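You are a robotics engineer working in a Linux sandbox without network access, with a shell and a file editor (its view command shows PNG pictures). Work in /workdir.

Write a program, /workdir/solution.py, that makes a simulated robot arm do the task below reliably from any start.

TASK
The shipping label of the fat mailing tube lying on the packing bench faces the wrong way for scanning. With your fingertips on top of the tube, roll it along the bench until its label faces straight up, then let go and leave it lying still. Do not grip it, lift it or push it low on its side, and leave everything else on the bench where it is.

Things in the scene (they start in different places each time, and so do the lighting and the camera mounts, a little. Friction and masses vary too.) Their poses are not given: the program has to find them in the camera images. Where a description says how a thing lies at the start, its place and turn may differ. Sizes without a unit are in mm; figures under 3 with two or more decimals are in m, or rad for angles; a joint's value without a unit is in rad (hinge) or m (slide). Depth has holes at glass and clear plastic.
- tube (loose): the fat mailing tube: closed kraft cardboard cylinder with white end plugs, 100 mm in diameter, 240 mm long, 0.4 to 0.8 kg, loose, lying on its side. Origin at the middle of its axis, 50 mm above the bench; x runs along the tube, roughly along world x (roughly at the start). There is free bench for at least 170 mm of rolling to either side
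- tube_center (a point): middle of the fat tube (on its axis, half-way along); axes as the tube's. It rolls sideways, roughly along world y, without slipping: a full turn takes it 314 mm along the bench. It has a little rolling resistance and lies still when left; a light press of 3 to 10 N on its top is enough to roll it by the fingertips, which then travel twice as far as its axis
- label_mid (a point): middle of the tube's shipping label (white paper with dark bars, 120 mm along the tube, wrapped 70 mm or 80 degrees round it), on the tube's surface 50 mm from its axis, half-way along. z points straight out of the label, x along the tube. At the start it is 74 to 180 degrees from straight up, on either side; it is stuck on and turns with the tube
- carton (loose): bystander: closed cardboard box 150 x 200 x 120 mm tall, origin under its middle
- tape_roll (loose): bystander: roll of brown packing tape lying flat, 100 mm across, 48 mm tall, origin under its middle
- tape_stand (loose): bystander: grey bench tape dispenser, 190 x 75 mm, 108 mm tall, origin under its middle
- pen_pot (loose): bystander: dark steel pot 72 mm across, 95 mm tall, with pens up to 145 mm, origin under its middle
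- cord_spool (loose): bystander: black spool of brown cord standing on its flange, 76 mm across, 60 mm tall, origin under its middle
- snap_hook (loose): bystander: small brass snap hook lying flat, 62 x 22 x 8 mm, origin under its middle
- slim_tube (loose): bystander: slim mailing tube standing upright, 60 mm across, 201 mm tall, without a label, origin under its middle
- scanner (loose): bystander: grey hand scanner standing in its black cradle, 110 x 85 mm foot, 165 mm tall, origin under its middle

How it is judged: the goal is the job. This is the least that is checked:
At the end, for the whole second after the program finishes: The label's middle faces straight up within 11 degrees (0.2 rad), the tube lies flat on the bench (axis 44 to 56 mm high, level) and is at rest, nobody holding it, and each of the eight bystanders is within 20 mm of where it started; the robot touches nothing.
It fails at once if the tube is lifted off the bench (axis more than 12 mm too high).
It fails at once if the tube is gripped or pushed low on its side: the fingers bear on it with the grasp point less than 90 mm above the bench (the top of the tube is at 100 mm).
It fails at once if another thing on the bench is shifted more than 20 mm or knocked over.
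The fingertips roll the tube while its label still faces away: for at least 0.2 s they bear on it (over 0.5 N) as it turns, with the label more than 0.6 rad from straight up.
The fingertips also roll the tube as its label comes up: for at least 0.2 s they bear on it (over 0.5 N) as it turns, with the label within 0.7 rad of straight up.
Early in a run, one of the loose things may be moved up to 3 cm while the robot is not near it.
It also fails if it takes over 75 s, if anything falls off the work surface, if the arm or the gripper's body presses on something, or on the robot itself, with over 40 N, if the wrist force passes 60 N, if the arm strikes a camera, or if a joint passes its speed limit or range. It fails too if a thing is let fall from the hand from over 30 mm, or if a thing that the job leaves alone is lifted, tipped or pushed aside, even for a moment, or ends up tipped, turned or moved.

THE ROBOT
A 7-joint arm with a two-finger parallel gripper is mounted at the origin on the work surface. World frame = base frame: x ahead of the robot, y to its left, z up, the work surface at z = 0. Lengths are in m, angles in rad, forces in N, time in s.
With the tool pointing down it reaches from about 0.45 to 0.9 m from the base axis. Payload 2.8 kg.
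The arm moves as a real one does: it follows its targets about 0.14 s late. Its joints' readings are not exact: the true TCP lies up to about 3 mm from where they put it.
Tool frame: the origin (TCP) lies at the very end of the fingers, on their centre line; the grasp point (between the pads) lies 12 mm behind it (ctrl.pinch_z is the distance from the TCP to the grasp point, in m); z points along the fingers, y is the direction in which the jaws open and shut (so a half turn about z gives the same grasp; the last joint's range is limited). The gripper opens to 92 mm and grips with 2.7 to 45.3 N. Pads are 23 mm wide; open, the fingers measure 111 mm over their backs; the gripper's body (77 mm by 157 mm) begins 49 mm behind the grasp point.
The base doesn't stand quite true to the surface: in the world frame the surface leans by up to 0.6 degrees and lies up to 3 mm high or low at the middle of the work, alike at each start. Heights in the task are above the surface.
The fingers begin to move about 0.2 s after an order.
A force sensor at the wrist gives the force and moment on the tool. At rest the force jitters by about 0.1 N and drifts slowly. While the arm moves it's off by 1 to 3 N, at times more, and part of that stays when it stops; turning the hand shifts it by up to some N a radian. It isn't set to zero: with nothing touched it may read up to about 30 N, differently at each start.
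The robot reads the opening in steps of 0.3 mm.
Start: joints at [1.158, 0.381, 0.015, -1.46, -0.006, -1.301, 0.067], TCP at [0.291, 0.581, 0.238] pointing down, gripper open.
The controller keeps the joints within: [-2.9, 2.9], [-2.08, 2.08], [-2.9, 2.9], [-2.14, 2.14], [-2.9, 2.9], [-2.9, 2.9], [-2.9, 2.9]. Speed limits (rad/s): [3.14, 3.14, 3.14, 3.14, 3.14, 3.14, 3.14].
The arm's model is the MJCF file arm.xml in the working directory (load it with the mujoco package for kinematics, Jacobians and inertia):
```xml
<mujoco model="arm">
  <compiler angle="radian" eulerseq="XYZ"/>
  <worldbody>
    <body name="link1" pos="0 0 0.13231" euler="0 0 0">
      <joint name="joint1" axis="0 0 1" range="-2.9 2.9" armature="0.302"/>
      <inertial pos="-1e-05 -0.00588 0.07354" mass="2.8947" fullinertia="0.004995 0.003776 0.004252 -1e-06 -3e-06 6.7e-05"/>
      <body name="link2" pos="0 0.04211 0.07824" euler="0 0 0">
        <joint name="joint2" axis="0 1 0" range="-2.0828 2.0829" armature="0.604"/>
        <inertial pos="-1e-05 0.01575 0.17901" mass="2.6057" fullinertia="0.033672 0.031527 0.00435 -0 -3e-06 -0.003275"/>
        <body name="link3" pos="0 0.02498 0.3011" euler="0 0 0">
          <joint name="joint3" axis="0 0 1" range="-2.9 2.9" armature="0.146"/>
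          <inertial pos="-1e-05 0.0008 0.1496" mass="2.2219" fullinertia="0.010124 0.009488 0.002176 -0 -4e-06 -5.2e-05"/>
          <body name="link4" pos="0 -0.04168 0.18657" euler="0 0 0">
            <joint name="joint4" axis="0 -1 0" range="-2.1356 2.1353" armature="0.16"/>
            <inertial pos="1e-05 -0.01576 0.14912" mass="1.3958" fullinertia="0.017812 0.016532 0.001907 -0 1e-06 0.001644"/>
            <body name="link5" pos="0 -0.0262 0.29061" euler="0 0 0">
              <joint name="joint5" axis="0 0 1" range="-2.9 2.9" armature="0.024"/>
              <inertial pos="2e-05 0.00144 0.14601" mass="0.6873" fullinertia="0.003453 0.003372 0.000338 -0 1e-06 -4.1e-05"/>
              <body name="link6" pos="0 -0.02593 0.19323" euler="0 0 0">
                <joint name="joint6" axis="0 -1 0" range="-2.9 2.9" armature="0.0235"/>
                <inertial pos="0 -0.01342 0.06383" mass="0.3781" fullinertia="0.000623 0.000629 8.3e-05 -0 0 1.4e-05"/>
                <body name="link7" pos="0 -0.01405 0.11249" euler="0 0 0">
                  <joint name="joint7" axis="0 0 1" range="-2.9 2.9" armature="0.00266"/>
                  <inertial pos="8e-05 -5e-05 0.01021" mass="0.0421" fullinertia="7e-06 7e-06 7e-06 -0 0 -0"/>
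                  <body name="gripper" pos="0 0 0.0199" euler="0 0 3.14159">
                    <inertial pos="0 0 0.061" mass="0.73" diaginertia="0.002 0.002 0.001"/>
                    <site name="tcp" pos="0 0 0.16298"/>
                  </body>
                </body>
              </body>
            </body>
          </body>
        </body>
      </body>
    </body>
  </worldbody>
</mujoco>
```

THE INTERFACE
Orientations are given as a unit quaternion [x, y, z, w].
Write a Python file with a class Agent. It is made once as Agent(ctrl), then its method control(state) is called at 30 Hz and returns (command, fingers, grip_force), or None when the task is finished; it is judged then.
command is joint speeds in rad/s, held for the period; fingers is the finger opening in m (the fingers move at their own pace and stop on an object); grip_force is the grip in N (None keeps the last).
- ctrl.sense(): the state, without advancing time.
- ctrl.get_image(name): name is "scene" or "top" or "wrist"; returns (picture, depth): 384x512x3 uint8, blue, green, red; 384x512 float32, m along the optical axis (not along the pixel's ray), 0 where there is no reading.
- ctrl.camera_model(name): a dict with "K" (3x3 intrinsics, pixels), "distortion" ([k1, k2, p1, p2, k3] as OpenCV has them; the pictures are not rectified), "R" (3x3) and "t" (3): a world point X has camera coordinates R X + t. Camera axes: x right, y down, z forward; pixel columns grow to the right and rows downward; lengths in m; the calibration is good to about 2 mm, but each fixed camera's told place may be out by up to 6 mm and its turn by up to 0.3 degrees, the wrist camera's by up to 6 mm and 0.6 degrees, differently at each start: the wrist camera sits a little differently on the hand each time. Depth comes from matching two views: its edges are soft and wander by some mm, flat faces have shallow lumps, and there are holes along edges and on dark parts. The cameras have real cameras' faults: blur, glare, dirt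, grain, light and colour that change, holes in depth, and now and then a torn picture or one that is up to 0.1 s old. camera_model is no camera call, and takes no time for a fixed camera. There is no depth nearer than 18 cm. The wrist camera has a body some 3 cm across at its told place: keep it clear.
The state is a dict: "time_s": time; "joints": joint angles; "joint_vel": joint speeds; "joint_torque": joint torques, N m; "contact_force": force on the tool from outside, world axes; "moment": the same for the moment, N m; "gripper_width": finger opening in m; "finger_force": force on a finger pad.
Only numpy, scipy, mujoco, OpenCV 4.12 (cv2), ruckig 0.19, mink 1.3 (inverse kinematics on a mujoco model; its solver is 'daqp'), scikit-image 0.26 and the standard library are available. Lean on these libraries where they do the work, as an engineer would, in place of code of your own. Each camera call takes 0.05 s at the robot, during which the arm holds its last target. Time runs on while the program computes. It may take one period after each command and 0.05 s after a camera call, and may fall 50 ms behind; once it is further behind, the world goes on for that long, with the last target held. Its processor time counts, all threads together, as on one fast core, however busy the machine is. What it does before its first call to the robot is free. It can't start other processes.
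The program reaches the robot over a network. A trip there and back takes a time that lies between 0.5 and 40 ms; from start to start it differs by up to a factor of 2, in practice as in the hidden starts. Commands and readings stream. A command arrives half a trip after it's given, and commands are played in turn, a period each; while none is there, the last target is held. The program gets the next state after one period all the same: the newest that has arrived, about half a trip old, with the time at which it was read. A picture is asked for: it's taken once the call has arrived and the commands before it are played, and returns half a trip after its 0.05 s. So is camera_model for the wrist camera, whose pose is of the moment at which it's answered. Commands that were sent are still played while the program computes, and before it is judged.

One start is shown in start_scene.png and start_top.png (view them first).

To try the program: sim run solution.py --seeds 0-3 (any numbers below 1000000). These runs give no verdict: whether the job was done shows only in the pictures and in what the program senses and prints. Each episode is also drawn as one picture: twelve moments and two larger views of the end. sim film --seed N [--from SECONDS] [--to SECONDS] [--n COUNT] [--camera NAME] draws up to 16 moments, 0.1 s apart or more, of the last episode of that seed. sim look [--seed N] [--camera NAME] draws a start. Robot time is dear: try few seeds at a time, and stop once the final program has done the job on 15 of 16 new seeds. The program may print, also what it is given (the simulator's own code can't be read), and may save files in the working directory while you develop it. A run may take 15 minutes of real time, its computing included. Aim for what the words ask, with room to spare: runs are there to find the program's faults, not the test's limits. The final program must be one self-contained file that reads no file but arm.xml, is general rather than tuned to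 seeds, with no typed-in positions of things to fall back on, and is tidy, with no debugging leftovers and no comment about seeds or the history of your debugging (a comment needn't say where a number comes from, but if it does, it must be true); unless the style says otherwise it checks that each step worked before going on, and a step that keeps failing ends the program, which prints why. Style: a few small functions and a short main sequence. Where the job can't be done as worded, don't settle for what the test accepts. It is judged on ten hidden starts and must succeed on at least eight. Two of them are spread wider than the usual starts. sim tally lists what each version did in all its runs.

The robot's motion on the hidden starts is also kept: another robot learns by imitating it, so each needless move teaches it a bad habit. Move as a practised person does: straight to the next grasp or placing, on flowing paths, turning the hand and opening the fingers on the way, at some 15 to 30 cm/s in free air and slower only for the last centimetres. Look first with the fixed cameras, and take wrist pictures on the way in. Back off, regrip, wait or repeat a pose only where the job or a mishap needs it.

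View /workdir/start_scene.png

View /workdir/start_top.png

```bash
cd /workdir; ls -la; sim --help; sim run --help; sim look --help; nproc
```

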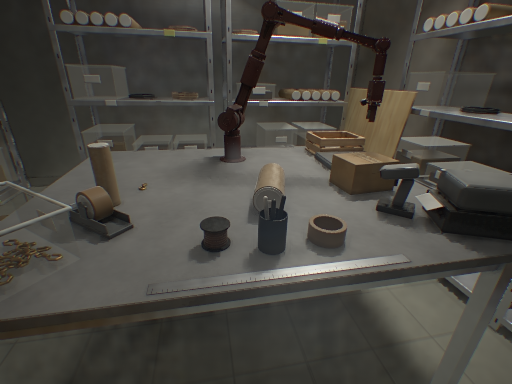

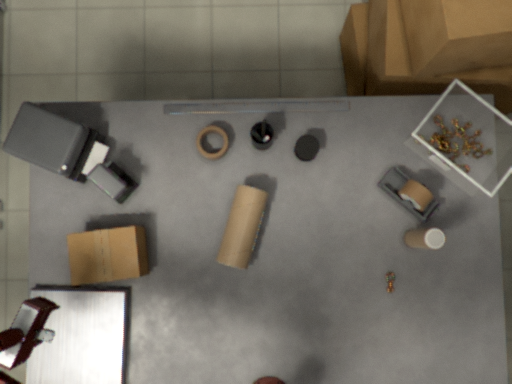

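```text
total 472
drwxr-xr-x  3 agent agent   4096 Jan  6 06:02 .
drwxr-xr-x 23 root  root    4096 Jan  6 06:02 ..
-rw-r--r--  1 agent agent   2398 Jan  1  1970 arm.xml
drwxr-xr-x  2 agent agent   4096 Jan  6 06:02 pics
-rw-r--r--  1 agent agent 208055 Jan  1  1970 start_scene.png
-rw-r--r--  1 agent agent 254193 Jan  1  1970 start_top.png
usage: sim [-h] {run,look,film,tally} ...

positional arguments:
  {run,look,film,tally}

options:
  -h, --help            show this help message and exit
usage: sim run [-h] [--seeds SEEDS] [--film] program

positional arguments:
  program

options:
  -h, --help     show this help message and exit
  --seeds SEEDS
  --film
usage: sim look [-h] [--seed SEED] [--camera CAMERA]

options:
  -h, --help       show this help message and exit
  --seed SEED
  --camera CAMERA
4
```

```bash
cd /workdir; sim film --help; for s in 1 2 3 4 5 6 7 8; do sim look --seed $s; done; sim look --seed 1 --camera wrist; ls pics
```

```text
usage: sim film [-h] [--seed SEED] [--from START] [--to STOP] [--n N]
                [--camera CAMERA]

options:
  -h, --help       show this help message and exit
  --seed SEED
  --from START
  --to STOP
  --n N
  --camera CAMERA
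picture: /workdir/pics/look_1.png
picture: /workdir/pics/look_2.png
picture: /workdir/pics/look_3.png
picture: /workdir/pics/look_4.png
picture: /workdir/pics/look_5.png
picture: /workdir/pics/look_6.png
picture: /workdir/pics/look_7.png
picture: /workdir/pics/look_8.png
picture: /workdir/pics/look_9.png
look_1.png
look_2.png
look_3.png
look_4.png
look_5.png
look_6.png
look_7.png
look_8.png
look_9.png
```

```bash
cd /workdir; python -c "
import cv2,numpy as np
im=[cv2.imread(f'pics/look_{i}.png') for i in range(1,10)]
print([i.shape for i in im])
"
```

View /workdir/pics/look_1.png

View /workdir/pics/look_9.png

```text
[(384, 512, 3), (384, 512, 3), (384, 512, 3), (384, 512, 3), (384, 512, 3), (384, 512, 3), (384, 512, 3), (384, 512, 3), (384, 512, 3)]
```

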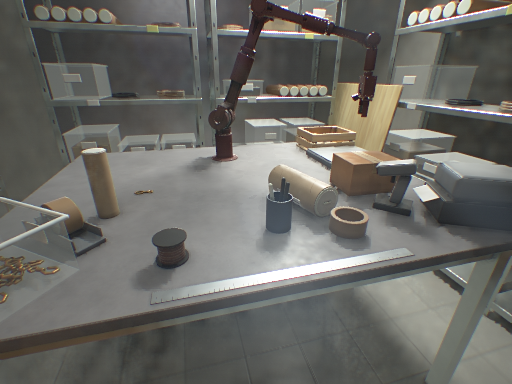

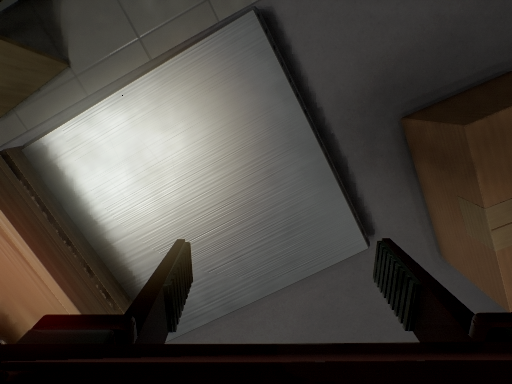

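```bash
cd /workdir; mkdir -p data; cat > cap.py <<'E'
import pickle,time,os,numpy as np
class Agent:
    def __init__(s,ctrl):
        s.c=ctrl
    def control(s,st):
        d={'state':st}
        for n in ('top','scene','wrist'):
            d[n]=[s.c.get_image(n) for _ in range(2)]; d[n+'_m']=s.c.camera_model(n)
        k=len([f for f in os.listdir('data') if f.startswith('cap')])
        name='data/cap_%d.pkl'%int(abs(d['top_m']['t'][0])*1e7)
        pickle.dump(d,open(name,'wb'))
        print(name, st, s.c.pinch_z, [a for a in dir(s.c) if a[0]!='_'])
        print({n:d[n+'_m'] for n in ('top','scene','wrist')})
        return None
E
sim run cap.py --seeds 0-7 > cap.log; head -c 5000 cap.log; grep -o 'data/cap_[0-9]*.pkl' cap.log; ls data pics
```

```text
seed 0: ran (1.62 s)
  peaks (forces smoothed over 0.04 s; joint_speed as a share of its limit): {'wrist_N': 0.04, 'joint_speed': 0.0}
  printed:
    data/cap_66106.pkl {'time_s': 0.0, 'joints': array([ 1.16023579,  0.3836901 ,  0.01770019, -1.45999458, -0.00308951,
           -1.30075503,  0.06798825]), 'joint_vel': array([-0.00107715, -0.00075756, -0.00091322,  0.00060884,  0.00208629,
            0.00255978,  0.00056213]), 'joint_torque': array([ -0.11900745, -20.85572603,  -1.07584724,  12.06099634,
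            -0.55054846,  -0.25399608,   0.04865871]), 'contact_force': array([  5.34155742,  10.42906349, -17.47905251]), 'moment': array([ 0.24100175, -0.309418  , -0.11292526]), 'finger_force': 0.0, 'gripper_width': 0.091486} 0.0115 ['MotionError', 'camera_model', 'get_image', 'pinch_z', 'sense']
    {'top': {'K': array([[484.05333333,   0.        , 268.94      ],
           [  0.        , 484.05333333, 202.91333333],
           [  0.        ,   0.        ,   1.        ]]), 'distortion': array([-0.0024,  0.    ,  0.    ,  0.    ,  0.    ]), 'R': array([[-0.00732074, -0.99992977,  0.00932017],
           [-0.99755476,  0.00665489, -0.06957161],
           [ 0.0695047 , -0.00980669, -0.99753342]]), 't': array([-0.00661063,  0.61410846,  1.47955599])}, 'scene': {'K': array([[262.36444444,   0.        , 255.5       ],
           [  0.        , 262.36444444, 191.5       ],
           [  0.        ,   0.        ,   1.        ]]), 'distortion': array([-0.0058,  0.0002,  0.    ,  0.    ,  0.    ]), 'R': array([[ 0.21832771,  0.97586967, -0.00337548],
           [ 0.42430213, -0.09804128, -0.90019754],
           [-0.87880641,  0.19510585, -0.43546871]]), 't': array([-0.13358985, -0.19827315,  1.38847266])}, 'wrist': {'K': array([[316.472,   0.   , 255.196],
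           [  0.   , 316.008, 191.868],
           [  0.   ,   0.   ,   1.   ]]), 'distortion': array([-0.05408,  0.05924,  0.00049, -0.00012, -0.0202 ]), 'R': array([[ 0.89506303, -0.44591572, -0.00461934],
           [-0.42541736, -0.85693239,  0.29101023],
           [-0.1337245 , -0.25850735, -0.95670879]]), 't': array([0.02121614, 0.58466416, 0.57435221])}}
seed 1: ran (1.62 s)
  peaks (forces smoothed over 0.04 s; joint_speed as a share of its limit): {'wrist_N': 0.04, 'joint_speed': 0.0}
  printed:
    data/cap_171324.pkl {'time_s': 0.0, 'joints': array([ 1.16024111,  0.38369496,  0.01769278, -1.45999987, -0.00308801,
           -1.30074098,  0.06797775]), 'joint_vel': array([-8.10940738e-04, -8.14965424e-05,  2.55995939e-03,  2.18370299e-03,
            2.31480171e-03,  1.17795900e-03,  1.08367312e-03]), 'joint_torque': array([ -0.11304584, -20.81136595,  -1.05452173,  12.11380206,
            -0.51103305,  -0.2369587 ,   0.04796415]), 'contact_force': array([ 1.59797982, -9.82640602, -4.50408231]), 'moment': array([-0.10199888,  0.03485688, -0.12892752]), 'finger_force': 0.0, 'gripper_width': 0.091486} 0.0115 ['MotionError', 'camera_model', 'get_image', 'pinch_z', 'sense']
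    {'top': {'K': array([[484.05333333,   0.        , 268.94      ],
           [  0.        , 484.05333333, 202.91333333],
           [  0.        ,   0.        ,   1.        ]]), 'distortion': array([-0.0024,  0.    ,  0.    ,  0.    ,  0.    ]), 'R': array([[-0.02013254, -0.99978599,  0.00476052],
           [-0.99682689,  0.01970573, -0.07712223],
           [ 0.07701191, -0.00629808, -0.99701028]]), 't': array([0.01713248, 0.60924553, 1.49734431])}, 'scene': {'K': array([[262.36444444,   0.        , 255.5       ],
           [  0.        , 262.36444444, 191.5       ],
           [  0.        ,   0.        ,   1.        ]]), 'distortion': array([-0.0058,  0.0002,  0.    ,  0.    ,  0.    ]), 'R': array([[ 2.54206072e-01,  9.67150057e-01, -1.97847246e-04],
           [ 3.86655422e-01, -1.01816155e-01, -9.16586633e-01],
           [-8.86496959e-01,  2.32925389e-01, -3.99836098e-01]]), 't': array([-0.16383323, -0.17993085,  1.38165802])}, 'wrist': {'K': array([[316.472,   0.   , 255.196],
           [  0.   , 316.008, 191.868],
           [  0.   ,   0.   ,   1.   ]]), 'distortion': array([-0.05408,  0.05924,  0.00049, -0.00012, -0.0202 ]), 'R': array([[ 0.89506303, -0.44591572, -0.00461934],
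           [-0.42541736, -0.85693239,  0.29101023],
           [-0.1337245 , -0.25850735, -0.95670879]]), 't': array([0.02121498, 0.58466423, 0.57435147])}}
seed 2: ran (1.61 s)
  peaks (forces smoothed over 0.04 s; joint_speed as a share of its limit): {'wrist_N': 0.04, 'joint_speed': 0.0}
  printed:
    data/cap_197561.pkl {'time_s': 0.0, 'joints': array([ 1.16024825,  0.38369514,  0.0176962 , -1.45999508, -0.00309378,
           -1.30073672,  0.06798129]), 'joint_vel': array([ 0.00187811,  0.00064484,  0.0016854 , -0.00071832,  0.00209007,
            0.00024909,  0.00052095]), 'joint_torque': array([-1.19807727e-01, -2.08520835e+01, -1.12082139e+00,  1.20605125e+01,
           -5.38395542e-01, -2.50985422e-01,  6.76256687e-04]), 'contact_force': array([ -0.39792083,  -3.83978286, -14.96919data/cap_66106.pkl
data/cap_171324.pkl
data/cap_197561.pkl
data/cap_2686.pkl
data/cap_10946.pkl
data/cap_14619.pkl
data/cap_232278.pkl
data/cap_55933.pkl
data:
cap_10946.pkl
cap_14619.pkl
cap_171324.pkl
cap_197561.pkl
cap_232278.pkl
cap_2686.pkl
cap_55933.pkl
cap_66106.pkl

pics:
look_1.png
look_2.png
look_3.png
look_4.png
look_5.png
look_6.png
look_7.png
look_8.png
look_9.png
```

```bash
cd /workdir; i=0; for f in $(grep -o 'data/cap_[0-9]*.pkl' cap.log); do mv $f data/s$i.pkl; i=$((i+1)); done
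cat > v.py <<'E'
import pickle,cv2,numpy as np
T=[];S=[]
for i in range(8):
    d=pickle.load(open(f'data/s{i}.pkl','rb'))
    T.append(d['top'][0][0]); S.append(cv2.resize(d['scene'][0][0][130:250,190:350],None,fx=3.2,fy=3.2,interpolation=cv2.INTER_CUBIC))
g=lambda L:np.vstack([np.hstack(L[:4]),np.hstack(L[4:])])
cv2.imwrite('a.png',g(T));cv2.imwrite('b.png',g(S))
E
python v.py
```

View /workdir/a.png

View /workdir/b.png

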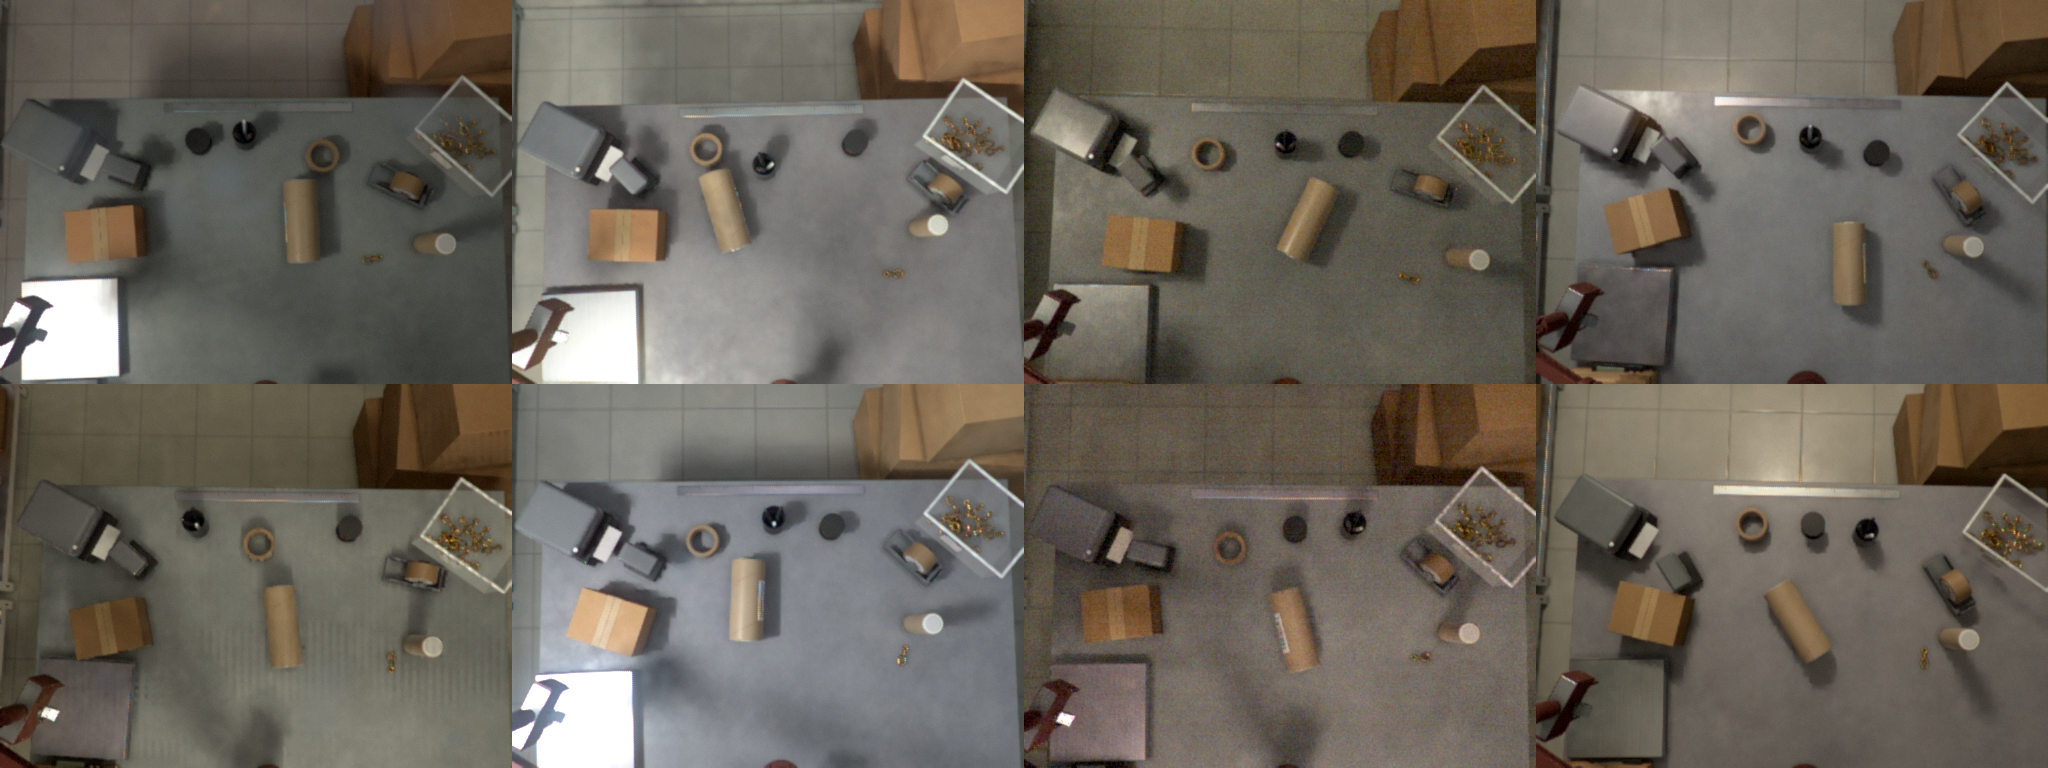

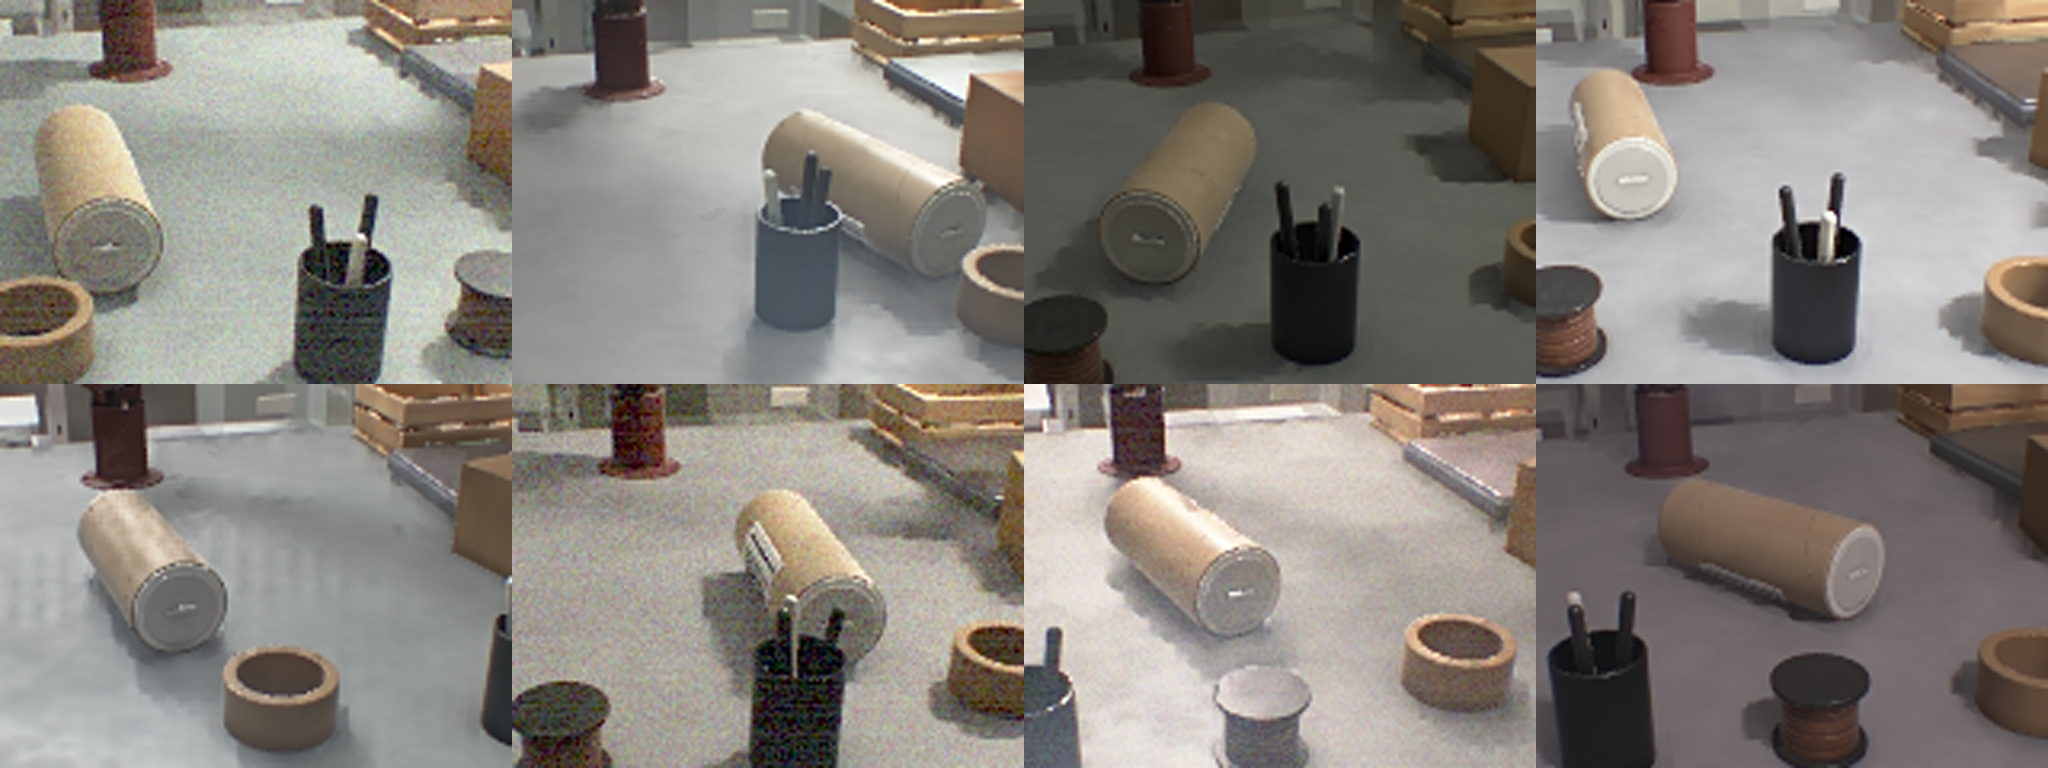

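```bash
cd /workdir; cat > v2.py <<'E'
import pickle,cv2,numpy as np,mujoco
from scipy.spatial.transform import Rotation as Ro
np.set_printoptions(precision=4,suppress=True)
def cloud(dep,m):
    uv=np.stack(np.meshgrid(np.arange(512.),np.arange(384.)),-1).reshape(-1,1,2)
    r=cv2.undistortPoints(uv,m['K'],m['distortion']).reshape(384,512,2)
    X=np.dstack([r,np.ones((384,512))])*dep[...,None]
    return (X-m['t'])@m['R']
T=[]
for i in range(8):
    d=pickle.load(open(f'data/s{i}.pkl','rb'))
    for n in ('top','scene') if i<4 else ('top',):
        P=cloud(d[n][0][1],d[n+'_m'])
        v=cv2.applyColorMap(np.clip((P[...,2]+.02)/.2*255,0,255).astype('u1'),cv2.COLORMAP_TURBO); v[d[n][0][1]==0]=0
        T.append(v)
        print(n,-d[n+'_m']['R'].T@d[n+'_m']['t'])
cv2.imwrite('a.png',np.vstack([np.hstack(T[i:i+4]) for i in (0,4,8)]))
m=mujoco.MjModel.from_xml_path('arm.xml');D=mujoco.MjData(m);D.qpos[:]=d['state']['joints'];mujoco.mj_forward(m,D)
R=D.site_xmat[0].reshape(3,3);p=D.site_xpos[0];print(R,p)
w=d['wrist_m'];print(R.T@(-w['R'].T@w['t']-p), R.T@w['R'].T)
E
python v2.py
```

View /workdir/a.png

```text
top [0.5097 0.0038 1.5187]
scene [ 1.3335 -0.16    0.4257]
top [0.4923 0.0146 1.5398]
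scene [ 1.3361 -0.1817  0.3875]
top [0.5038 0.0316 1.5449]
scene [ 1.3527 -0.1539  0.4113]
top [0.5168 0.0148 1.5458]
scene [ 1.3519 -0.1694  0.4127]
top [0.4934 0.0015 1.5433]
top [0.5022 0.0263 1.5307]
top [0.5294 0.0003 1.5331]
top [0.489  0.005  1.5239]
[[ 0.4451  0.8955 -0.0044]
 [ 0.8955 -0.4451 -0.0012]
 [-0.003  -0.0035 -1.    ]] [0.2878 0.583  0.2364]
[ 0.076  -0.0175 -0.1432] [[-0.0009 -0.9576 -0.2881]
 [ 1.     -0.0005 -0.0014]
 [ 0.0012 -0.2881  0.9576]]
```

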